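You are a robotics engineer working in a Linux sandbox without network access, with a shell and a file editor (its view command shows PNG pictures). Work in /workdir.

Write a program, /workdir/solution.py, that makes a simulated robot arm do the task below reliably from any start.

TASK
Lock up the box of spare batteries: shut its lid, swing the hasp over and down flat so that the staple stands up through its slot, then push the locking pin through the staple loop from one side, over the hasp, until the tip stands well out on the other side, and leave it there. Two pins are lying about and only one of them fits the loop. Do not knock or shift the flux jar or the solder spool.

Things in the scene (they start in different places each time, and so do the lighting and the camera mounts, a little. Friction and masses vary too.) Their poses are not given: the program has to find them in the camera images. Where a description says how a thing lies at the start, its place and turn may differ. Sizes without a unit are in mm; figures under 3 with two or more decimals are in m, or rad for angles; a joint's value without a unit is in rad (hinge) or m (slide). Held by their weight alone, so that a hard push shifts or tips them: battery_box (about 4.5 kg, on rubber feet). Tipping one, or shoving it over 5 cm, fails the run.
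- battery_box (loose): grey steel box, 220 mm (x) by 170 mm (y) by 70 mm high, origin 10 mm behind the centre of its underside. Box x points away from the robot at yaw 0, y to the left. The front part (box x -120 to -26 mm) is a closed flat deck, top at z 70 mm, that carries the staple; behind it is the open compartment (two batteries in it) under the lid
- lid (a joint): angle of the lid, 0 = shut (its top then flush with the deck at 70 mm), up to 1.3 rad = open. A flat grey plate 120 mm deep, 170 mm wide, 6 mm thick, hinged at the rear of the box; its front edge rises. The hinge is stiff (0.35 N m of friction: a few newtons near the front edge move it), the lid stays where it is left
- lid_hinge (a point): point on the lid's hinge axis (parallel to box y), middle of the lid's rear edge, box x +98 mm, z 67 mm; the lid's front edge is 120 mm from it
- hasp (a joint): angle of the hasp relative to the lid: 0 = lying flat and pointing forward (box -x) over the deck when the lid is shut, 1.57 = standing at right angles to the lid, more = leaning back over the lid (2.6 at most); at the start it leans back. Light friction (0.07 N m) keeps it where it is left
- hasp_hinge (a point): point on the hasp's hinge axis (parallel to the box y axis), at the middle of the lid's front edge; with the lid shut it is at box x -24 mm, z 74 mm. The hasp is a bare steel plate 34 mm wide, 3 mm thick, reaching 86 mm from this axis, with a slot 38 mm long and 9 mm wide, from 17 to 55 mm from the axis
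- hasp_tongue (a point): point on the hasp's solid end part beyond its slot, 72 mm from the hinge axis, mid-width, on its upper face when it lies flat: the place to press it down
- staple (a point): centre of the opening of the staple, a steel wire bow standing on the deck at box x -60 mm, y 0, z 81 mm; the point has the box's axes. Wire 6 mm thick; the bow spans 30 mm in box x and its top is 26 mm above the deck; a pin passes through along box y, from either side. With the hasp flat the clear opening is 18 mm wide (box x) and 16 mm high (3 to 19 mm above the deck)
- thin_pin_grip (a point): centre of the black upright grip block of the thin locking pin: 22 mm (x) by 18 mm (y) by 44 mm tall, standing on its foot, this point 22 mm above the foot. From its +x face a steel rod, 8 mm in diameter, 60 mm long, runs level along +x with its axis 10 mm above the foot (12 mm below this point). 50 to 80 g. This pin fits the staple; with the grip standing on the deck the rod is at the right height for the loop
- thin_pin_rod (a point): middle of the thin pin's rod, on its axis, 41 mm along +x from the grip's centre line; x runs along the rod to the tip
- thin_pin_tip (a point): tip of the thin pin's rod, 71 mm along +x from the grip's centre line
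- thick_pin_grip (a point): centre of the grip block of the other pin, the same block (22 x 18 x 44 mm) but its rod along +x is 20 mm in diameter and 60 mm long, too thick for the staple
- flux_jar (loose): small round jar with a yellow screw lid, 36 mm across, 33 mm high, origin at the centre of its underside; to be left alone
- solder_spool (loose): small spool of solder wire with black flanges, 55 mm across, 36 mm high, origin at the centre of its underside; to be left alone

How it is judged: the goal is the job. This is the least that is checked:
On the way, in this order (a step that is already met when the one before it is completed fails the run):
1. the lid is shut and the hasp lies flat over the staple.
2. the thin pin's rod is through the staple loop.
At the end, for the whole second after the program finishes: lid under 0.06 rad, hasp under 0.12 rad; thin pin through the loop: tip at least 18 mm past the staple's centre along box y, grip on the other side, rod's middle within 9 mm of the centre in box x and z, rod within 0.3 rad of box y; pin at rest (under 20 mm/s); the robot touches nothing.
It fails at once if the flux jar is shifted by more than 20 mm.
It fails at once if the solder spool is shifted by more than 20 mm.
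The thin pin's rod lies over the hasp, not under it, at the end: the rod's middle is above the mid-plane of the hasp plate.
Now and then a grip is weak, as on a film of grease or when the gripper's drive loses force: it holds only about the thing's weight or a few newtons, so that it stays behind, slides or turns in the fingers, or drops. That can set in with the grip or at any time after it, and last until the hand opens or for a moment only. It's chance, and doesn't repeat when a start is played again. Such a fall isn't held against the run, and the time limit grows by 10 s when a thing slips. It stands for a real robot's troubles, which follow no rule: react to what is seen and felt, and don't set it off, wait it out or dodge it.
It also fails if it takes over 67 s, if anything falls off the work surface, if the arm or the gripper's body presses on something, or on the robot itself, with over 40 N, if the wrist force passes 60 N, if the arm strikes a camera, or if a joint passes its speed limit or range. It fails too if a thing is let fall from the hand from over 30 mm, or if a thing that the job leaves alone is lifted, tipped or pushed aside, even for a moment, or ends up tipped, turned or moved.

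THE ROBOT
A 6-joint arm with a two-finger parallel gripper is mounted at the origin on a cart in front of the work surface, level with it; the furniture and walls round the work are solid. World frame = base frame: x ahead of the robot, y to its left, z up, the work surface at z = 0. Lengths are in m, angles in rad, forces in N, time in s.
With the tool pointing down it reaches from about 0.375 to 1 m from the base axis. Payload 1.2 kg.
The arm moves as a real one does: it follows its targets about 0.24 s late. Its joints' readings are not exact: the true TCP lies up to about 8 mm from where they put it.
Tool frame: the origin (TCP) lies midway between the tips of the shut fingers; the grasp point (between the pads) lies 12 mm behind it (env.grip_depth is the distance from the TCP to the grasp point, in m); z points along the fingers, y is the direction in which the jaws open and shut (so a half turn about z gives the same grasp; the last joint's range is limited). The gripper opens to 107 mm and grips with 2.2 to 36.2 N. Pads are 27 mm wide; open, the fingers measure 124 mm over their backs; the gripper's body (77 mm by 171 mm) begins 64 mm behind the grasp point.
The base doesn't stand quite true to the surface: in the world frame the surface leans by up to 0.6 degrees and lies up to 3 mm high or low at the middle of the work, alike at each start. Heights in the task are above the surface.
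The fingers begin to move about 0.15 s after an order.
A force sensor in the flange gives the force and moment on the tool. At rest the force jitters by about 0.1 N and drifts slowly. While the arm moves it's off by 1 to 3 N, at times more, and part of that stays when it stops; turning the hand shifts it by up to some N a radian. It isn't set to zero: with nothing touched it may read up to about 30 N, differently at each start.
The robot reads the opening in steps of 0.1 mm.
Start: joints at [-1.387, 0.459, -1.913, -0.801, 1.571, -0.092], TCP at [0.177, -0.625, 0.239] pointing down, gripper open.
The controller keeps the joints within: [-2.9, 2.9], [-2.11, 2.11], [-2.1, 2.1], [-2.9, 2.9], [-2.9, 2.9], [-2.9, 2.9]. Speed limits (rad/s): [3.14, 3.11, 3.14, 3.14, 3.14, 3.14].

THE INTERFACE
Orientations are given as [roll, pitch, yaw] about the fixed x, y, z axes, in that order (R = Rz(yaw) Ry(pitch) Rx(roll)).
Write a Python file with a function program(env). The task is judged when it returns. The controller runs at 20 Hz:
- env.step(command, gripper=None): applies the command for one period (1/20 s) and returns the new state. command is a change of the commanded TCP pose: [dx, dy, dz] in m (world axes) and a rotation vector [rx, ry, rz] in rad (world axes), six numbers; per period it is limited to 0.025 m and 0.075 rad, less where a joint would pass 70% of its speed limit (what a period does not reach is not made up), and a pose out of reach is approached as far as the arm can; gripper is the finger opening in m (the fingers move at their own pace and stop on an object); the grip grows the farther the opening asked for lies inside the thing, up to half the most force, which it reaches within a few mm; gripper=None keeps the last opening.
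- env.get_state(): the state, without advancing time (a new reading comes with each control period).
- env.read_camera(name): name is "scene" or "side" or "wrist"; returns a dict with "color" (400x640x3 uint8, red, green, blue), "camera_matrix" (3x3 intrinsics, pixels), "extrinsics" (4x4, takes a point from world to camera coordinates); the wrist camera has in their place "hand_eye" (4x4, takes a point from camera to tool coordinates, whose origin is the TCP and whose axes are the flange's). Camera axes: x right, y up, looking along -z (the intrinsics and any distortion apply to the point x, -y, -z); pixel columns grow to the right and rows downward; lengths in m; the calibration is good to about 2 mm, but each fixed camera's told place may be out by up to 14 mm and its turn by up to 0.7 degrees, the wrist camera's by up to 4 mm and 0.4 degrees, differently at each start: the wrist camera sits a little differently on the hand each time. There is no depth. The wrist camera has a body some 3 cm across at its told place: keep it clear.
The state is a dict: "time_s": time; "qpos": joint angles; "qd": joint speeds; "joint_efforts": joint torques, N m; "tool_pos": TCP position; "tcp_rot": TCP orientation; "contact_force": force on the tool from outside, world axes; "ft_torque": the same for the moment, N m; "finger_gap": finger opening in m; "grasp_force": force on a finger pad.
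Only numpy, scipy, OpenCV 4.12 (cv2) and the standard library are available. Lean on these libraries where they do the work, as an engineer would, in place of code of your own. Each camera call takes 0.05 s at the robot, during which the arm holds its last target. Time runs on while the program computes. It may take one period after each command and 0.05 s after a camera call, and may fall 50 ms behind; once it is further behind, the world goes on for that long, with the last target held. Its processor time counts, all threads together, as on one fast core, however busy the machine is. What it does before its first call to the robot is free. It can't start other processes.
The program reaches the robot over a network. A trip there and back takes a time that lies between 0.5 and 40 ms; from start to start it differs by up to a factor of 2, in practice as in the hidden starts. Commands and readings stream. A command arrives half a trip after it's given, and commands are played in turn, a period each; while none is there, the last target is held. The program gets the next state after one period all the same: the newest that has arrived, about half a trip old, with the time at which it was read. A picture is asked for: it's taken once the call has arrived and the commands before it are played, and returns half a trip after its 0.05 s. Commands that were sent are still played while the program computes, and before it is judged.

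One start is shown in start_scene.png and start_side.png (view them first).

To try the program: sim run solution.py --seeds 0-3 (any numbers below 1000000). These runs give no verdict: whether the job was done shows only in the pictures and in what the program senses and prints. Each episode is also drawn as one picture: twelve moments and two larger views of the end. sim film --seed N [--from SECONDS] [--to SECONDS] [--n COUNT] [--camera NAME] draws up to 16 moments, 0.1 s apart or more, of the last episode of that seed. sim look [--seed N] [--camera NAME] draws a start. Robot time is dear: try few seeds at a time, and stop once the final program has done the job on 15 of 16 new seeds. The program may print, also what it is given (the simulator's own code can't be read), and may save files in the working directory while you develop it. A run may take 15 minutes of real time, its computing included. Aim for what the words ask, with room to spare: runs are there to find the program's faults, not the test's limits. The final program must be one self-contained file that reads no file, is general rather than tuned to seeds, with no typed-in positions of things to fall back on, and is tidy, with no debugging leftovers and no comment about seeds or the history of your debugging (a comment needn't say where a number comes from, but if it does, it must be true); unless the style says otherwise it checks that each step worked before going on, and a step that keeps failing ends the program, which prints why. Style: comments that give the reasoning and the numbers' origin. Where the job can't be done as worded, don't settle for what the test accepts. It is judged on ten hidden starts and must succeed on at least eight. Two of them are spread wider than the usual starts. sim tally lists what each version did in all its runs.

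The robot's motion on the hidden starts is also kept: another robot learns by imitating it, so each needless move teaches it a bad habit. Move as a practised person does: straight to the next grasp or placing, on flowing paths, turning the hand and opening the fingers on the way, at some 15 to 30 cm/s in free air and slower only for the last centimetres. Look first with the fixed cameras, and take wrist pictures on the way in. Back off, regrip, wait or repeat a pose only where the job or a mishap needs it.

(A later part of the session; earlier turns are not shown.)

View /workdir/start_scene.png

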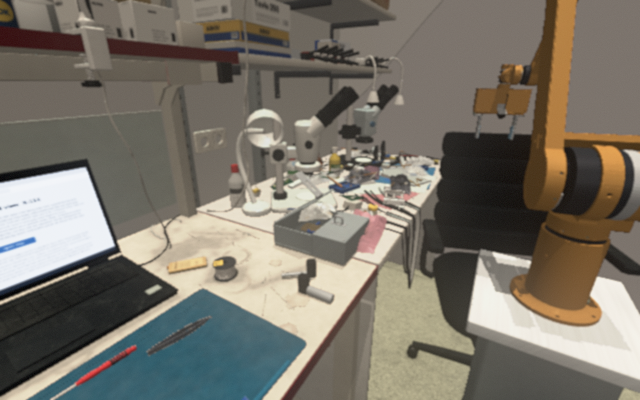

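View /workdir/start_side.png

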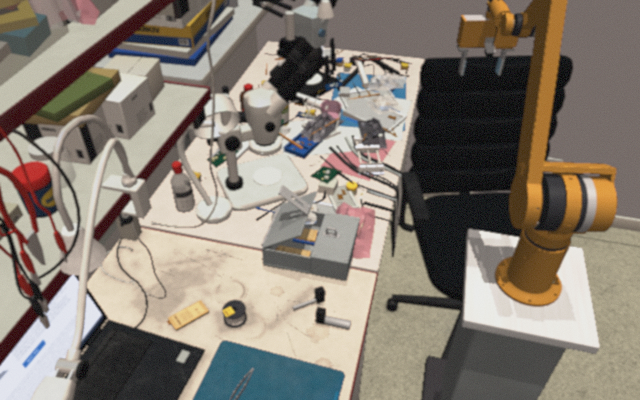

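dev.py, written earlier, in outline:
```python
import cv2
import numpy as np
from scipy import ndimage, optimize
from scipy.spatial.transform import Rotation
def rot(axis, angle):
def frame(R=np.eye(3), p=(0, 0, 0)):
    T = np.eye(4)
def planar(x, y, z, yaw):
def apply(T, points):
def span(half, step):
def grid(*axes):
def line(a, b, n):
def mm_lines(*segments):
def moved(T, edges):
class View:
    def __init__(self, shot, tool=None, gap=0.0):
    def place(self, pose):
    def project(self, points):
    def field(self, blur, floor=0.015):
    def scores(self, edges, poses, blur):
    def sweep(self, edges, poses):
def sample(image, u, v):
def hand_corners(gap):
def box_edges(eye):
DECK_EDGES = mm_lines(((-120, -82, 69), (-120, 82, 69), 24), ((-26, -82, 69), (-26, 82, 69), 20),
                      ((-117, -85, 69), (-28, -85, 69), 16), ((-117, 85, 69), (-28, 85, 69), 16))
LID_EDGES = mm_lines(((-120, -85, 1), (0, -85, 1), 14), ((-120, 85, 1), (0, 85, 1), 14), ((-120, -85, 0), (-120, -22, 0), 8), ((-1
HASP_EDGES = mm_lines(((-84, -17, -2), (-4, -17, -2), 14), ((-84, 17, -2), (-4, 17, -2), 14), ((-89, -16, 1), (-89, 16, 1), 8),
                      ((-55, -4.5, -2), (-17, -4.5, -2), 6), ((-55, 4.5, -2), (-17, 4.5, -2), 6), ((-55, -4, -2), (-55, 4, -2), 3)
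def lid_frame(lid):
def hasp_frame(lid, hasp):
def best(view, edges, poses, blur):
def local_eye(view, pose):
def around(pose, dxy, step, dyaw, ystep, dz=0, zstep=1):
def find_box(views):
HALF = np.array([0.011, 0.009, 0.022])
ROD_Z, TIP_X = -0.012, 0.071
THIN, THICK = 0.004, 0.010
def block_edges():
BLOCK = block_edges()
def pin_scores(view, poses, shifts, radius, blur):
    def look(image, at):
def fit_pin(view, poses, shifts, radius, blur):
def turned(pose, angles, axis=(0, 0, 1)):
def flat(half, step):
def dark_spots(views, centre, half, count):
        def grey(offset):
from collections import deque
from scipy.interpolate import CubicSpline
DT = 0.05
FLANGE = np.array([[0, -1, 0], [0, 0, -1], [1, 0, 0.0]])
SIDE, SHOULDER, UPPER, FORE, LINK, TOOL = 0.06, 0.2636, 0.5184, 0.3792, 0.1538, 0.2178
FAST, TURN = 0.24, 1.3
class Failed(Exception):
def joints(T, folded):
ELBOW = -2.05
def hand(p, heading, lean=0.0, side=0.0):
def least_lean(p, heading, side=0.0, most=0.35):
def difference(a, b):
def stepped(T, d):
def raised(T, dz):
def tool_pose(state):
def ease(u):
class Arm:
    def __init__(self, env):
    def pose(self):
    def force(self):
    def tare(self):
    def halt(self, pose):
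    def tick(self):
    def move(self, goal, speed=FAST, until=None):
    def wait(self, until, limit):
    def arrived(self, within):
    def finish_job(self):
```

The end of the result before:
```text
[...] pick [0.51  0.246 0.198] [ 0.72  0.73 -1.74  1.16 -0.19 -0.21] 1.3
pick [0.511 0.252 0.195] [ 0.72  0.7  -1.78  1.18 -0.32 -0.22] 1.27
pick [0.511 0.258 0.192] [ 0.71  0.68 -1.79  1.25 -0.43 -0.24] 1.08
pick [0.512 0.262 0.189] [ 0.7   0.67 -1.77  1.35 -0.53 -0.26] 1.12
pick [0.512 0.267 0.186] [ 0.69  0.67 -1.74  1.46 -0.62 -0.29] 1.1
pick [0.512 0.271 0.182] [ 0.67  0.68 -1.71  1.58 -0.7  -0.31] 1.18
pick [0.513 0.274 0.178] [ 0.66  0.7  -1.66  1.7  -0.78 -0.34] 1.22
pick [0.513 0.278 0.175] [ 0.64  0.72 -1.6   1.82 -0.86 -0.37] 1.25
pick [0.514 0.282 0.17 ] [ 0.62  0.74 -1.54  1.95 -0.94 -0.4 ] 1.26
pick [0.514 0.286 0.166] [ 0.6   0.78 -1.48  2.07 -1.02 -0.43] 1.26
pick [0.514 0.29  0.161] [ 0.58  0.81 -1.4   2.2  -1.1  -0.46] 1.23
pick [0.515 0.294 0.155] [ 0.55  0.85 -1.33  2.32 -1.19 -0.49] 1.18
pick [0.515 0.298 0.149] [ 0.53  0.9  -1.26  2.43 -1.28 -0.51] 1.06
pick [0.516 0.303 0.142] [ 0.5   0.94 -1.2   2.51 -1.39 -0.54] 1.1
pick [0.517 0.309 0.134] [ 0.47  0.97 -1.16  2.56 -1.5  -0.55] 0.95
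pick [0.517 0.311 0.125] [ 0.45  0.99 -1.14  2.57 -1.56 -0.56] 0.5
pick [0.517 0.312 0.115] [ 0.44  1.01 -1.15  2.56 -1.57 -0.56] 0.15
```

```bash
cd /workdir; sim run dev.py --seeds 0
```

```text
seed 0: ran (25.7 s, 0.73 s of it while the program computed)
  peaks (forces smoothed over 0.04 s; joint_speed as a share of its limit): {'wrist_N': 53.69, 'joint_speed': 0.43}
  printed:
    box [ 0.5475  0.028   0.     -0.22  ] lid 0.7899999999999999 pin [0.431 0.185 0.022]
    wrist box [ 0.567   0.0175  0.006  -0.206 ] 0.73057663 0.7899999999999999 2.210000000000001 [2.21 2.36 2.63] [0.5223 0.3761 0.5026]
    lid contact [ 0.0005 -0.0004 -0.0022 -0.0006 -0.0024  0.0005] 7.775
    hasp contact [ 0.0004 -0.0002 -0.0039 -0.0008 -0.0041  0.0001] 11.825
    grasp 1 -0.3 -1 1.79 0.0
    shut [ 0.57   0.016  0.006 -0.19 ] 0.42986602
    pin [ 0.0015  0.012   0.      0.      0.     -0.02  ] 0.89447147 0.7773226 [1.54, 1.59, 1.66, 1.67, 1.61, 1.54, 1.45]
    grasp 0.022052 17.98767328262329 [-0.0002  0.0003 -0.0007 -0.0003 -0.0004  0.    ] 17.35
    held [ 0.0003  0.0015 -0.0001 -0.0104 -0.     -0.0334] 0.4378546 0.2645613
    box [ 0.571  0.019  0.003 -0.192] 0.61097336
    touch 0.0027843449334407216 21.1167
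    held [ 0.0005 -0.0001 -0.0001  0.0118  0.      0.0382] 0.4634965 0.17821074
    box [ 0.5685  0.018   0.0058 -0.192 ] 0.5175131
    blocked False
    data/run_1799219083771.pkl
seed 0 drawn, picture: /workdir/pics/film_19_0.png
1 run
```

View /workdir/pics/film_19_0.png

```bash
cd /workdir; cat > show.py <<'E'
import pickle,glob,sys,cv2,numpy as np
from dev import *
f=sys.argv[1] if len(sys.argv)>1 else sorted(glob.glob('data/run_*'))[-1]
d=pickle.load(open(f,'rb'))
ims=[]
for n,a,b,c in d['pics']:
    if n=='wrist':
        im=(255*(c['color'][...,::-1]/255)**.8).astype('u1').copy();cv2.putText(im,'%.2f'%a['time_s'],(5,20),0,.7,(0,0,255),2);ims.append(im)
while len(ims)%3: ims.append(ims[0]*0)
cv2.imwrite('t.png',np.vstack([np.hstack(ims[i:i+3]) for i in range(0,len(ims),3)]))
T=tool_pose(d['pics'][1][2])
np.set_printoptions(suppress=True,linewidth=200)
out=open('trace.txt','w')
for dd,g,s in d['log']:
    T=stepped(T,dd);print('%.2f'%s['time_s'],(T[:3,3]*1e3).round(1),(s['tool_pos']*1e3).round(1),(difference(tool_pose(s),T)[3:]).round(3),s['qpos'].round(2),s['contact_force'].round(1),round(s['finger_gap']*1e3,1),round(s['grasp_force'],1),file=out)
E
python3 show.py; awk '($1>6&&$1<8.3)||($1>10.3&&$1<12.3)||($1>16.6&&$1<17.6)||($1>20.3&&$1<21.6)||$1>25.4' trace.txt
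```

View /workdir/t.png

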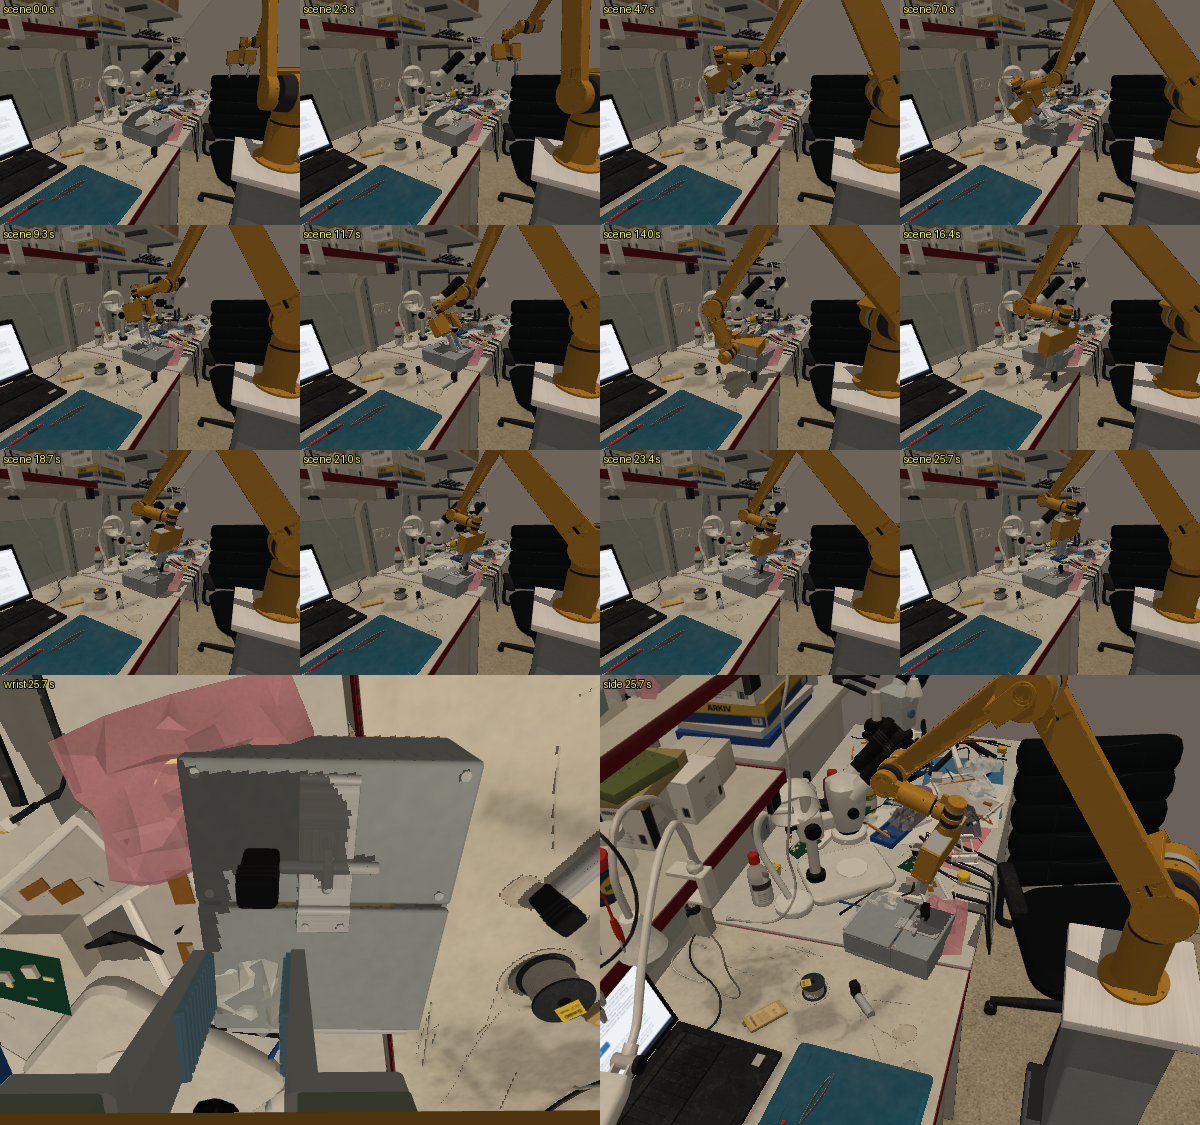

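```text
6.03 [578.5  76.4  89.9] [579.   76.4  91.8] [ 0.001  0.003 -0.001] [ 0.17  0.68 -2.05 -0.93  1.17  0.41] [ -1.3   9.4 -23.6] 0.4 0.7
6.08 [578.5  76.4  89.5] [578.9  76.3  91.5] [ 0.     0.003 -0.001] [ 0.17  0.68 -2.05 -0.93  1.17  0.41] [ -1.5   9.4 -23.6] 0.4 0.7
6.12 [578.5  76.4  89.1] [578.8  76.3  91.3] [ 0.     0.003 -0.001] [ 0.17  0.68 -2.05 -0.93  1.17  0.41] [ -1.4   9.6 -23.9] 0.4 0.7
6.17 [578.4  76.4  88.7] [578.8  76.3  91. ] [ 0.     0.003 -0.001] [ 0.17  0.68 -2.05 -0.93  1.17  0.41] [ -1.3   9.7 -23.7] 0.4 0.7
6.22 [578.4  76.4  88.4] [578.6  76.3  90.6] [ 0.     0.002 -0.001] [ 0.17  0.68 -2.05 -0.93  1.17  0.41] [ -1.5   9.3 -24.1] 0.4 0.7
6.28 [578.4  76.4  88. ] [578.5  76.3  90.2] [ 0.     0.002 -0.001] [ 0.17  0.68 -2.05 -0.93  1.17  0.41] [ -1.3   9.9 -23.8] 0.4 0.7
6.33 [578.3  76.4  87.6] [578.5  76.3  89.7] [ 0.     0.002 -0.001] [ 0.17  0.68 -2.05 -0.94  1.17  0.41] [ -1.5   9.7 -23.5] 0.4 0.7
6.38 [578.3  76.4  87.2] [578.4  76.3  89.3] [ 0.     0.002 -0.001] [ 0.17  0.68 -2.05 -0.94  1.17  0.41] [ -1.   10.3 -24. ] 0.4 0.7
6.42 [578.3  76.4  86.8] [578.4  76.3  88.9] [ 0.     0.002 -0.001] [ 0.17  0.68 -2.05 -0.94  1.17  0.41] [ -1.8  10.1 -23.9] 0.4 0.7
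6.47 [578.3  76.4  86.4] [578.3  76.3  88.4] [ 0.     0.002 -0.001] [ 0.17  0.68 -2.05 -0.94  1.17  0.41] [ -1.8  10.8 -23. ] 0.4 0.7
6.53 [578.2  76.4  86. ] [578.3  76.3  88. ] [ 0.     0.002 -0.001] [ 0.17  0.68 -2.05 -0.94  1.17  0.41] [ -2.   10.2 -23.6] 0.4 0.7
6.58 [578.2  76.5  85.6] [578.3  76.3  87.6] [ 0.     0.002 -0.001] [ 0.17  0.68 -2.05 -0.94  1.17  0.41] [ -2.1  10.4 -23.5] 0.4 0.7
6.62 [578.2  76.5  85.2] [578.2  76.3  87.2] [ 0.     0.002 -0.001] [ 0.17  0.68 -2.05 -0.94  1.17  0.41] [ -2.4  10.6 -23.1] 0.4 0.7
6.67 [578.2  76.5  84.8] [578.2  76.3  86.8] [ 0.     0.002 -0.001] [ 0.17  0.68 -2.05 -0.94  1.17  0.41] [ -2.2  10.9 -23. ] 0.4 0.7
6.72 [578.1  76.5  84.4] [578.2  76.3  86.4] [ 0.     0.002 -0.001] [ 0.17  0.69 -2.05 -0.94  1.17  0.41] [ -1.8  10.9 -23.2] 0.4 0.7
6.78 [578.1  76.5  84. ] [578.1  76.3  86. ] [ 0.     0.002 -0.001] [ 0.17  0.69 -2.05 -0.94  1.17  0.41] [ -2.5  10.7 -23.3] 0.4 0.7
6.83 [578.1  76.5  83.6] [578.1  76.3  85.6] [ 0.     0.002 -0.001] [ 0.17  0.69 -2.05 -0.94  1.17  0.41] [ -2.5  11.1 -23.3] 0.4 0.7
6.88 [578.1  76.5  83.2] [578.1  76.3  85.2] [ 0.     0.002 -0.001] [ 0.17  0.69 -2.05 -0.94  1.17  0.41] [ -3.   11.  -23.3] 0.4 0.8
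6.92 [578.   76.5  82.8] [578.   76.2  84.8] [ 0.     0.002 -0.   ] [ 0.17  0.69 -2.05 -0.94  1.17  0.41] [ -3.1  11.4 -23.1] 0.4 0.8
6.97 [578.   76.5  82.4] [578.   76.2  84.4] [ 0.     0.002 -0.001] [ 0.17  0.69 -2.05 -0.94  1.17  0.41] [ -3.2  11.1 -22.9] 0.4 0.8
7.03 [578.   76.5  82. ] [578.   76.2  84. ] [ 0.     0.002 -0.   ] [ 0.17  0.69 -2.05 -0.94  1.17  0.41] [ -3.1  10.7 -23.4] 0.4 0.8
7.08 [577.9  76.5  81.6] [577.9  76.2  83.6] [ 0.     0.002 -0.   ] [ 0.17  0.69 -2.05 -0.94  1.17  0.41] [ -3.3  10.9 -23. ] 0.4 0.8
7.12 [577.9  76.5  81.2] [577.9  76.2  83.2] [ 0.001  0.002 -0.   ] [ 0.17  0.69 -2.05 -0.94  1.17  0.41] [ -3.7  10.7 -22.8] 0.4 0.8
7.17 [577.9  76.5  80.8] [577.9  76.2  82.8] [ 0.001  0.002 -0.   ] [ 0.17  0.69 -2.05 -0.94  1.18  0.41] [ -3.7  11.2 -23. ] 0.4 0.8
7.22 [577.9  76.5  80.4] [577.9  76.2  82.4] [ 0.001  0.002 -0.   ] [ 0.17  0.69 -2.05 -0.95  1.18  0.41] [ -3.4  11.1 -22.9] 0.4 0.9
7.28 [577.8  76.5  80. ] [577.9  76.2  82. ] [ 0.001  0.002 -0.   ] [ 0.17  0.69 -2.05 -0.95  1.18  0.41] [ -3.   11.  -23.4] 0.4 0.9
7.33 [577.8  76.5  79.6] [577.8  76.2  81.6] [ 0.001  0.002 -0.   ] [ 0.17  0.69 -2.05 -0.95  1.18  0.41] [ -3.   10.7 -23. ] 0.4 0.9
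7.38 [577.8  76.5  79.2] [577.8  76.2  81.2] [ 0.001  0.002 -0.   ] [ 0.17  0.7  -2.05 -0.95  1.18  0.41] [ -2.8  10.6 -23.1] 0.4 0.9
7.42 [577.8  76.5  78.8] [577.8  76.2  80.8] [ 0.001  0.002 -0.   ] [ 0.17  0.7  -2.05 -0.95  1.18  0.41] [ -3.5  10.5 -23.5] 0.4 0.9
7.47 [577.7  76.6  78.4] [577.8  76.2  80.4] [ 0.001  0.002 -0.   ] [ 0.17  0.7  -2.05 -0.95  1.18  0.41] [ -3.   10.4 -23.4] 0.4 0.9
7.53 [577.7  76.6  78. ] [577.8  76.2  80. ] [ 0.001  0.002 -0.   ] [ 0.17  0.7  -2.05 -0.95  1.18  0.41] [ -2.9  10.5 -23.1] 0.4 0.9
7.58 [577.7  76.6  77.6] [577.8  76.2  79.6] [ 0.001  0.002 -0.   ] [ 0.17  0.7  -2.05 -0.95  1.18  0.41] [ -2.9  10.8 -23.2] 0.4 0.9
7.62 [577.7  76.6  77.2] [577.7  76.2  79.2] [ 0.001  0.002 -0.   ] [ 0.17  0.7  -2.05 -0.95  1.18  0.41] [ -2.9  10.8 -23.7] 0.4 0.9
7.67 [577.6  76.6  76.8] [577.7  76.2  78.9] [ 0.001  0.002 -0.   ] [ 0.17  0.7  -2.05 -0.95  1.18  0.41] [ -2.9  10.8 -23.1] 0.4 0.9
7.72 [577.6  76.6  76.4] [577.8  76.2  78.5] [ 0.001  0.002 -0.   ] [ 0.17  0.7  -2.05 -0.95  1.18  0.41] [ -3.8  11.3 -20.8] 0.4 2.1
7.78 [577.6  76.6  76. ] [577.8  76.2  78.3] [ 0.001  0.003 -0.001] [ 0.17  0.7  -2.05 -0.95  1.18  0.41] [ -4.8  12.2 -18. ] 0.4 3.5
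7.83 [579.5  75.9  80. ] [577.9  76.2  78.2] [ 0.001 -0.007  0.   ] [ 0.17  0.7  -2.05 -0.95  1.18  0.41] [ -6.1  12.3 -15.9] 0.4 4.6
7.88 [582.7  75.2  81.4] [577.9  76.3  78.2] [ 0.004 -0.02   0.   ] [ 0.17  0.7  -2.05 -0.95  1.18  0.41] [ -7.1  12.6 -15.3] 0.4 5.0
7.92 [587.6  74.2  83.6] [578.   76.3  78.2] [ 0.007 -0.039  0.   ] [ 0.17  0.7  -2.05 -0.95  1.18  0.41] [ -8.1  12.3 -15.5] 0.4 4.6
7.97 [594.1  72.9  86.4] [578.1  75.1  78.5] [ 0.016 -0.064 -0.   ] [ 0.17  0.7  -2.05 -0.96  1.17  0.41] [-18.1   5.6  -5.4] 3.7 9.8
8.03 [602.2  71.3  89.9] [577.8  72.   79.7] [ 0.03  -0.095 -0.001] [ 0.17  0.7  -2.06 -0.96  1.16  0.41] [-34.8  -2.6  14.5] 11.6 20.0
8.07 [610.3  69.6  93.4] [577.6  69.6  80.8] [ 0.037 -0.123 -0.   ] [ 0.17  0.7  -2.06 -0.97  1.16  0.4 ] [-43.6  -3.3  14.2] 17.3 20.4
8.12 [618.4  67.9  96.9] [582.2  69.7  82.7] [ 0.033 -0.136  0.003] [ 0.16  0.7  -2.06 -0.99  1.17  0.4 ] [ -8.7   5.6 -22.2] 22.6 1.8
8.18 [626.1  66.  100.3] [592.6  71.5  86.3] [ 0.027 -0.131  0.004] [ 0.16  0.7  -2.06 -1.03  1.17  0.4 ] [ -3.   10.4 -24.6] 24.9 0.0
8.22 [631.7  62.9 102.9] [600.2  71.   89. ] [ 0.039 -0.125  0.003] [ 0.16  0.7  -2.05 -1.06  1.18  0.39] [ -3.4   9.9 -24.7] 25.6 0.0
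8.28 [635.3  58.7 104.7] [606.7  69.8  91.3] [ 0.058 -0.11   0.002] [ 0.15  0.7  -2.05 -1.09  1.18  0.39] [ -2.7  10.  -25.7] 25.9 0.0
10.32 [500.2  31.5  91.6] [500.6  30.9  93.5] [ 0.001  0.003 -0.   ] [-0.08  0.6  -2.05 -0.55  1.63  0.11] [ -2.2   9.3 -16.6] 25.9 0.7
10.38 [500.2  31.5  91.2] [500.5  30.9  93.3] [ 0.001  0.003 -0.   ] [-0.08  0.6  -2.05 -0.55  1.63  0.11] [ -1.9   9.1 -16.7] 25.9 0.7
10.43 [500.1  31.5  90.8] [500.4  31.   93. ] [ 0.001  0.003 -0.   ] [-0.08  0.6  -2.05 -0.55  1.63  0.11] [ -1.6   9.  -16.9] 25.9 0.7
10.47 [500.1  31.5  90.4] [500.3  31.   92.7] [ 0.001  0.002 -0.   ] [-0.08  0.6  -2.05 -0.55  1.63  0.11] [ -1.7   9.1 -17. ] 25.9 0.7
10.53 [500.1  31.5  90. ] [500.3  31.   92.3] [ 0.001  0.002 -0.   ] [-0.08  0.6  -2.05 -0.56  1.63  0.11] [ -2.4   9.2 -17.1] 25.9 0.7
10.57 [500.1  31.5  89.6] [500.3  31.1  91.9] [ 0.001  0.002 -0.   ] [-0.08  0.6  -2.05 -0.56  1.63  0.11] [ -2.9   9.3 -16.8] 25.9 0.7
10.62 [500.1  31.5  89.2] [500.3  31.1  91.5] [ 0.     0.002 -0.   ] [-0.08  0.6  -2.05 -0.56  1.63  0.11] [ -2.8   9.5 -16.6] 25.9 0.7
10.68 [500.1  31.5  88.8] [500.4  31.2  91.1] [ 0.     0.002 -0.   ] [-0.08  0.6  -2.05 -0.56  1.63  0.11] [ -2.7   9.6 -16.6] 25.9 0.7
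10.72 [500.   31.5  88.4] [500.4  31.2  90.7] [ 0.     0.002 -0.   ] [-0.08  0.6  -2.05 -0.56  1.63  0.11] [ -3.    9.4 -16.6] 25.9 0.7
10.78 [500.   31.5  88. ] [500.3  31.3  90.2] [ 0.     0.002 -0.   ] [-0.08  0.6  -2.05 -0.56  1.63  0.11] [ -3.1   9.8 -16.5] 25.9 0.7
10.82 [500.   31.5  87.6] [500.3  31.3  89.8] [ 0.     0.002 -0.   ] [-0.08  0.6  -2.05 -0.56  1.63  0.11] [ -3.1   9.4 -16.5] 25.9 0.7
10.88 [500.   31.5  87.2] [500.2  31.3  89.4] [ 0.     0.002 -0.   ] [-0.08  0.61 -2.05 -0.56  1.63  0.11] [ -3.2  10.  -16.4] 25.9 0.7
10.93 [500.   31.5  86.8] [500.1  31.3  88.9] [ 0.     0.001 -0.   ] [-0.08  0.61 -2.05 -0.56  1.63  0.11] [ -3.3  10.  -17. ] 25.9 0.7
10.97 [500.   31.5  86.4] [500.1  31.3  88.5] [ 0.     0.001 -0.   ] [-0.08  0.61 -2.05 -0.56  1.63  0.11] [ -3.    9.6 -16.9] 25.9 0.7
11.03 [499.9  31.5  86. ] [500.   31.3  88.1] [ 0.     0.001 -0.   ] [-0.08  0.61 -2.05 -0.56  1.63  0.11] [ -3.2  10.1 -16.9] 25.9 0.7
11.07 [499.9  31.5  85.6] [500.   31.3  87.7] [ 0.     0.001 -0.   ] [-0.08  0.61 -2.05 -0.56  1.63  0.11] [ -3.5  10.2 -17.4] 25.9 0.7
11.12 [499.9  31.5  85.2] [500.   31.3  87.3] [ 0.     0.001 -0.   ] [-0.08  0.61 -2.05 -0.56  1.63  0.11] [ -3.4   9.8 -17.3] 25.9 0.7
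11.18 [499.9  31.5  84.8] [500.   31.3  86.9] [ 0.     0.001 -0.   ] [-0.08  0.61 -2.05 -0.56  1.63  0.11] [ -3.9   9.8 -17.5] 25.9 0.7
11.22 [499.9  31.5  84.4] [499.9  31.3  86.5] [ 0.     0.001 -0.   ] [-0.08  0.61 -2.05 -0.57  1.63  0.11] [ -3.4   9.9 -17.3] 25.9 0.7
11.28 [499.9  31.5  84. ] [499.9  31.3  86.1] [ 0.     0.001 -0.   ] [-0.08  0.61 -2.05 -0.57  1.63  0.1 ] [ -4.3   9.9 -17.5] 25.9 0.7
11.32 [499.8  31.5  83.6] [499.9  31.3  85.7] [ 0.     0.001 -0.   ] [-0.08  0.61 -2.05 -0.57  1.63  0.1 ] [ -4.1   9.9 -17.6] 25.9 0.7
11.38 [499.8  31.5  83.2] [499.9  31.3  85.3] [ 0.     0.001 -0.   ] [-0.08  0.61 -2.05 -0.57  1.63  0.1 ] [ -4.    9.7 -17.6] 25.9 0.7
11.43 [499.8  31.5  82.8] [499.9  31.3  84.9] [ 0.     0.001 -0.   ] [-0.08  0.61 -2.05 -0.57  1.63  0.1 ] [ -3.6   9.9 -17.6] 25.9 0.7
11.47 [499.8  31.5  82.4] [499.9  31.3  84.5] [ 0.     0.001 -0.   ] [-0.08  0.61 -2.05 -0.57  1.63  0.1 ] [ -3.6  10.1 -18. ] 25.9 0.7
11.53 [499.8  31.5  82. ] [499.9  31.3  84.1] [ 0.     0.001 -0.   ] [-0.08  0.62 -2.05 -0.57  1.63  0.1 ] [ -3.7  10.1 -17.5] 25.9 0.7
11.57 [499.8  31.6  81.6] [499.9  31.3  83.7] [ 0.     0.002 -0.   ] [-0.08  0.62 -2.05 -0.57  1.63  0.1 ] [ -3.5  10.3 -17.3] 25.9 0.7
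11.62 [499.8  31.6  81.2] [499.8  31.3  83.3] [ 0.     0.002 -0.   ] [-0.08  0.62 -2.05 -0.57  1.63  0.1 ] [ -3.8  10.3 -16.9] 25.9 0.7
11.68 [499.7  31.6  80.8] [499.8  31.3  82.9] [ 0.     0.002 -0.   ] [-0.08  0.62 -2.05 -0.57  1.63  0.1 ] [ -3.6   9.7 -17.2] 25.9 0.7
11.72 [499.7  31.6  80.4] [499.8  31.4  82.5] [ 0.     0.002 -0.   ] [-0.08  0.62 -2.05 -0.57  1.63  0.1 ] [ -3.6  10.2 -15.3] 25.9 1.5
11.78 [499.7  31.6  80. ] [499.9  31.4  82.2] [ 0.     0.002 -0.   ] [-0.08  0.62 -2.05 -0.57  1.63  0.1 ] [ -4.   10.3 -12.8] 25.9 2.8
11.82 [499.7  31.6  79.6] [499.9  31.4  82. ] [ 0.     0.002 -0.   ] [-0.08  0.62 -2.05 -0.57  1.63  0.1 ] [ -4.6  10.3 -10.4] 25.9 4.0
11.88 [499.9  31.4  85. ] [499.9  31.4  81.8] [-0.  0.  0.] [-0.08  0.62 -2.05 -0.58  1.63  0.1 ] [-5.5 10.1 -8.7] 25.9 5.1
11.93 [499.9  31.4  89. ] [499.9  31.4  81.7] [-0.  0.  0.] [-0.08  0.62 -2.05 -0.58  1.63  0.1 ] [-5.8 10.2 -7.7] 25.9 5.4
11.97 [499.9  31.4  95. ] [499.9  31.4  81.9] [-0. -0. -0.] [-0.08  0.62 -2.05 -0.57  1.63  0.1 ] [ -3.9   9.7 -11.4] 25.9 3.8
12.03 [499.9  31.4 103. ] [499.6  31.4  82.7] [-0.    -0.001 -0.   ] [-0.08  0.62 -2.05 -0.57  1.63  0.1 ] [ -2.    9.3 -18.9] 25.9 0.4
12.07 [499.9  31.8 111.8] [499.2  31.4  84.7] [-0.009 -0.001  0.01 ] [-0.08  0.61 -2.05 -0.57  1.63  0.1 ] [ -1.7  10.6 -19.6] 25.9 0.0
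12.12 [499.8  32.7 119.4] [498.9  31.4  88.4] [-0.025  0.002  0.029] [-0.08  0.61 -2.05 -0.55  1.63  0.1 ] [ -1.5   9.9 -19.6] 25.9 0.0
12.18 [499.7  34.  125.7] [499.   31.1  93.8] [-0.047  0.011  0.055] [-0.08  0.6  -2.05 -0.54  1.63  0.1 ] [ -2.2   9.8 -20.3] 25.9 0.0
12.22 [499.6  35.7 130.7] [499.5  30.9 100.4] [-0.074  0.025  0.087] [-0.08  0.58 -2.04 -0.52  1.62  0.1 ] [ -2.3  10.2 -18.7] 25.9 0.0
12.28 [499.4  37.9 134.4] [499.8  31.1 107.3] [-0.104  0.044  0.121] [-0.08  0.57 -2.03 -0.5   1.61  0.1 ] [ -2.8  10.5 -19. ] 25.9 0.0
16.65 [452.4 184.2  32.3] [452.9 183.8  50.1] [-0.001 -0.    -0.001] [ 0.34  0.82 -1.75  1.89 -1.4   0.58] [ 12.8  -2.5 -20.8] 44.0 0.0
16.70 [452.4 184.2  31.4] [452.8 183.8  45.6] [-0.    -0.001 -0.   ] [ 0.34  0.83 -1.75  1.88 -1.4   0.58] [ 12.2  -2.3 -21. ] 44.0 0.0
16.75 [452.4 184.2  31.4] [452.6 183.7  41.8] [-0.    -0.001 -0.   ] [ 0.34  0.84 -1.75  1.88 -1.4   0.58] [ 12.5  -2.3 -21. ] 44.0 0.0
16.80 [452.4 184.2  31.4] [452.5 183.7  38.7] [-0.    -0.002 -0.   ] [ 0.34  0.84 -1.75  1.87 -1.4   0.58] [ 13.3  -2.8 -21.2] 44.0 0.0
16.85 [452.4 184.2  31.4] [452.4 183.7  36.4] [-0.    -0.002  0.   ] [ 0.34  0.85 -1.75  1.87 -1.4   0.58] [ 12.9  -2.6 -20.5] 44.0 0.0
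16.90 [452.4 184.2  31.4] [452.4 183.7  34.8] [-0.    -0.002  0.   ] [ 0.34  0.85 -1.75  1.86 -1.4   0.58] [ 13.8  -2.9 -20.6] 44.0 0.0
16.95 [452.4 184.2  31.4] [452.4 183.8  33.8] [-0.    -0.001  0.   ] [ 0.34  0.85 -1.75  1.86 -1.4   0.58] [ 13.2  -3.5 -21. ] 44.0 0.0
17.00 [452.4 184.2  31.4] [452.5 183.8  33.3] [-0.    -0.001  0.   ] [ 0.34  0.85 -1.75  1.86 -1.4   0.58] [ 13.1  -3.5 -20.6] 44.0 0.0
17.05 [452.4 184.2  31.4] [452.6 183.8  32.9] [-0.    -0.001  0.   ] [ 0.34  0.85 -1.75  1.86 -1.4   0.58] [ 13.2  -3.3 -20.4] 44.0 0.0
17.10 [452.4 184.2  31.4] [452.6 183.9  32.6] [-0.001 -0.     0.   ] [ 0.34  0.85 -1.75  1.86 -1.4   0.58] [ 13.3  -2.7 -20.3] 44.0 0.0
17.15 [452.4 184.2  31.4] [452.6 183.9  32.5] [-0.001 -0.     0.   ] [ 0.34  0.85 -1.75  1.86 -1.4   0.58] [ 12.6  -3.3 -20.5] 40.5 0.0
17.20 [452.4 184.2  31.4] [452.6 183.9  32.3] [-0.001 -0.    -0.   ] [ 0.34  0.85 -1.75  1.86 -1.4   0.58] [ 13.1  -3.2 -20.4] 32.5 0.0
17.25 [452.4 184.2  31.4] [452.6 183.8  32.2] [-0. -0.  0.] [ 0.34  0.85 -1.75  1.86 -1.4   0.58] [ 12.3  -3.4 -20.2] 22.9 0.1
17.30 [452.4 184.2  31.4] [452.6 183.9  32.1] [-0. -0.  0.] [ 0.34  0.85 -1.75  1.86 -1.4   0.58] [ 12.7  -3.2 -18.8] 22.1 18.0
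17.35 [452.4 184.2  31.4] [452.6 183.8  32.1] [-0. -0.  0.] [ 0.34  0.85 -1.75  1.86 -1.4   0.58] [ 13.2  -3.  -18.6] 22.1 18.0
17.40 [452.4 184.2  33.4] [452.6 183.8  32.1] [-0. -0.  0.] [ 0.34  0.85 -1.75  1.86 -1.4   0.58] [ 12.7  -3.1 -18.2] 22.1 18.0
17.45 [452.4 184.2  37.4] [452.6 183.8  32.1] [-0. -0.  0.] [ 0.34  0.85 -1.75  1.86 -1.4   0.58] [ 12.9  -2.9 -18.2] 22.1 18.0
17.50 [452.4 184.2  43.4] [452.5 183.9  32.1] [-0. -0.  0.] [ 0.34  0.85 -1.75  1.86 -1.4   0.58] [ 13.   -3.  -19.2] 22.1 18.0
17.55 [452.4 184.2  51.4] [452.3 183.8  32.6] [-0.    -0.001  0.   ] [ 0.34  0.85 -1.75  1.86 -1.4   0.58] [ 13.2  -2.7 -22.5] 22.1 18.0
20.32 [498.1 -56.9 105.2] [498.  -57.4 107. ] [-0.    -0.001 -0.   ] [-0.24  0.72 -1.74  1.96 -1.57 -0.01] [ 13.2  -2.4 -21.2] 22.1 18.0
20.37 [498.1 -56.9 104.8] [498.1 -57.4 106.8] [-0.    -0.001 -0.   ] [-0.24  0.72 -1.74  1.96 -1.57 -0.01] [ 12.9  -2.8 -21. ] 22.1 18.0
20.42 [498.1 -56.8 104.4] [498.2 -57.3 106.5] [-0. -0. -0.] [-0.24  0.72 -1.74  1.95 -1.57 -0.01] [ 13.2  -2.6 -21.3] 22.1 18.0
20.47 [498.1 -56.8 104. ] [498.3 -57.3 106.2] [-0. -0. -0.] [-0.24  0.72 -1.74  1.95 -1.57 -0.01] [ 13.4  -2.8 -21.6] 22.1 18.0
20.52 [498.1 -56.7 103.6] [498.3 -57.3 105.8] [-0. -0. -0.] [-0.24  0.72 -1.74  1.95 -1.57 -0.01] [ 13.3  -2.6 -21.5] 22.1 18.0
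20.57 [498.1 -56.7 103.2] [498.4 -57.2 105.4] [-0. -0. -0.] [-0.24  0.72 -1.74  1.95 -1.57 -0.01] [ 13.5  -2.5 -21.6] 22.1 18.0
20.62 [498.2 -56.6 102.8] [498.5 -57.2 105. ] [-0. -0. -0.] [-0.24  0.72 -1.74  1.95 -1.57 -0.01] [ 13.7  -2.3 -21.7] 22.1 18.0
20.67 [498.2 -56.6 102.4] [498.6 -57.2 104.7] [-0. -0. -0.] [-0.24  0.72 -1.74  1.95 -1.57 -0.01] [ 13.8  -2.2 -21.8] 22.1 18.0
20.72 [498.2 -56.5 102. ] [498.6 -57.1 104.3] [-0. -0. -0.] [-0.23  0.72 -1.74  1.95 -1.57 -0.01] [ 13.7  -2.4 -21.6] 22.1 18.0
20.77 [498.2 -56.5 101.6] [498.6 -57.1 103.9] [-0. -0. -0.] [-0.23  0.72 -1.74  1.95 -1.57 -0.01] [ 13.3  -2.2 -21.2] 22.1 18.0
20.82 [498.2 -56.4 101.2] [498.5 -57.  103.4] [-0. -0. -0.] [-0.23  0.72 -1.74  1.95 -1.57 -0.01] [ 13.3  -2.4 -21.2] 22.1 18.0
20.87 [498.2 -56.4 100.8] [498.4 -56.9 103. ] [-0.    -0.001 -0.   ] [-0.23  0.72 -1.74  1.95 -1.57 -0.01] [ 13.2  -2.4 -21.4] 22.1 18.0
20.92 [498.2 -56.3 100.4] [498.4 -56.9 102.6] [-0.    -0.001 -0.   ] [-0.23  0.72 -1.74  1.95 -1.57 -0.01] [ 12.7  -2.2 -21.7] 22.1 18.0
20.97 [498.2 -56.3 100.1] [498.4 -56.8 102.2] [-0.    -0.001 -0.   ] [-0.23  0.72 -1.74  1.95 -1.57 -0.01] [ 13.2  -2.5 -21.7] 22.1 18.0
21.02 [498.2 -56.2  99.7] [498.3 -56.8 101.8] [-0.    -0.001 -0.   ] [-0.23  0.73 -1.74  1.95 -1.57 -0.01] [ 12.9  -2.1 -21.2] 22.1 18.0
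21.07 [498.2 -56.2  99.3] [498.3 -56.7 101.4] [-0.    -0.001 -0.   ] [-0.23  0.73 -1.74  1.94 -1.57 -0.01] [ 13.1  -2.5 -21.2] 22.1 18.0
21.12 [498.3 -56.1  98.9] [498.3 -56.7 101.2] [-0.    -0.001  0.   ] [-0.23  0.73 -1.74  1.94 -1.57 -0.01] [ 12.8  -2.7 -15.3] 22.1 18.0
21.17 [498.3 -56.7 102.2] [498.2 -56.7 101.2] [ 0. -0.  0.] [-0.23  0.73 -1.74  1.94 -1.57 -0.01] [ 12.8  -3.1 -13.4] 22.1 18.0
21.27 [498.3 -56.7 102.2] [498.2 -56.8 101.1] [ 0. -0.  0.] [-0.23  0.73 -1.74  1.94 -1.57 -0.01] [ 13.   -3.  -12.9] 22.1 18.0
21.32 [498.3 -56.7 102.2] [498.2 -56.7 101.2] [ 0. -0.  0.] [-0.23  0.73 -1.74  1.95 -1.57 -0.01] [ 13.4  -3.1 -15.4] 22.1 18.0
21.38 [498.3 -56.7 102.2] [498.2 -56.7 101.2] [-0.    -0.001  0.   ] [-0.23  0.73 -1.74  1.95 -1.57 -0.01] [ 13.3  -2.8 -16.4] 22.1 18.0
21.43 [498.1 -56.4 102.2] [498.2 -56.7 101.3] [-0.    -0.001  0.004] [-0.23  0.73 -1.74  1.95 -1.57 -0.01] [ 13.8  -2.3 -18.4] 22.1 18.0
21.48 [497.9 -55.6 102.2] [498.2 -56.7 101.3] [-0.    -0.001  0.012] [-0.23  0.73 -1.74  1.95 -1.57 -0.01] [ 13.4  -2.3 -19.5] 22.1 18.0
21.52 [497.8 -54.4 102.2] [498.1 -56.6 101.3] [-0.    -0.002  0.019] [-0.23  0.73 -1.74  1.95 -1.57 -0.01] [ 13.2  -1.9 -20.7] 22.1 18.0
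21.57 [497.7 -52.9 102.2] [498.1 -56.4 101.4] [-0.    -0.002  0.024] [-0.23  0.73 -1.74  1.95 -1.57 -0.01] [ 13.4  -2.  -21.7] 22.1 18.0
```

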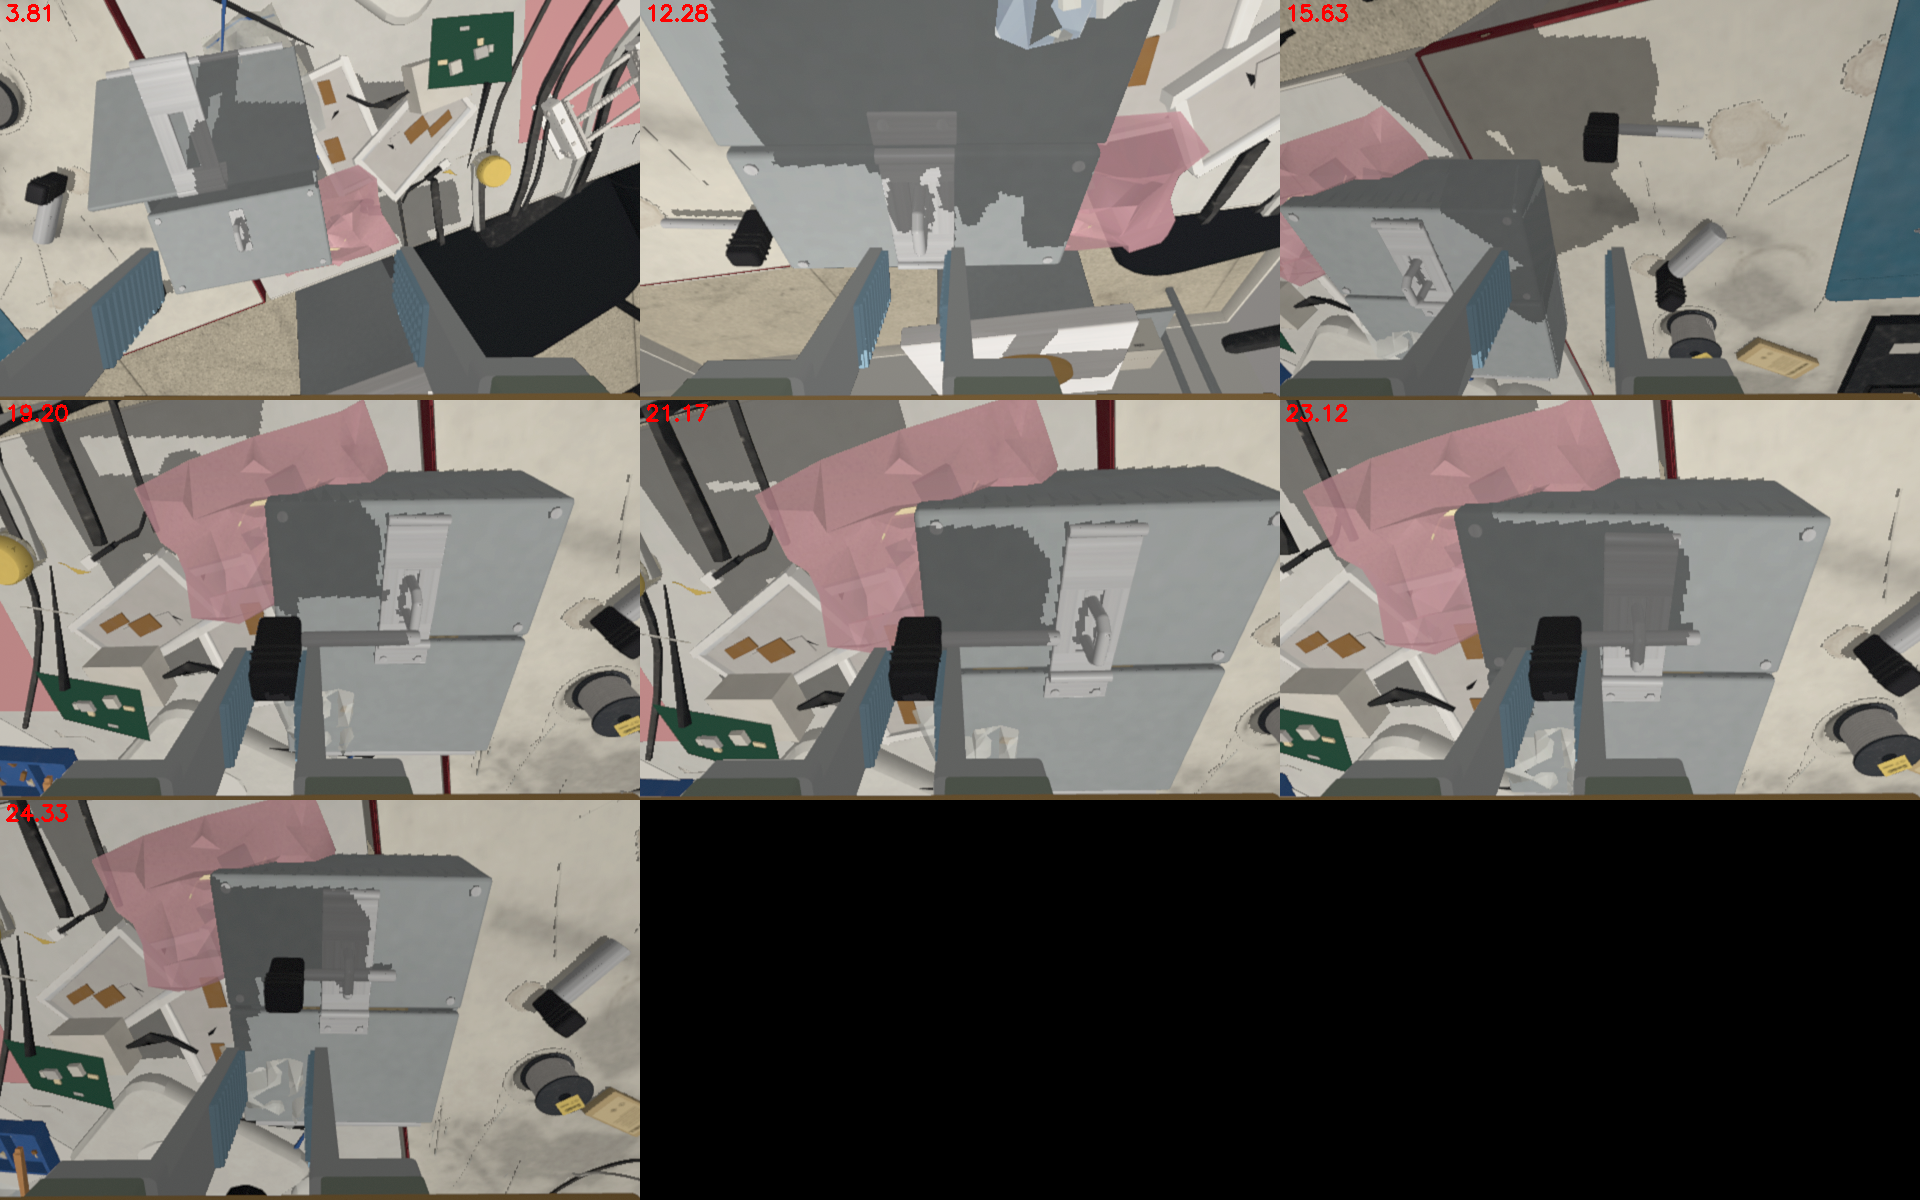

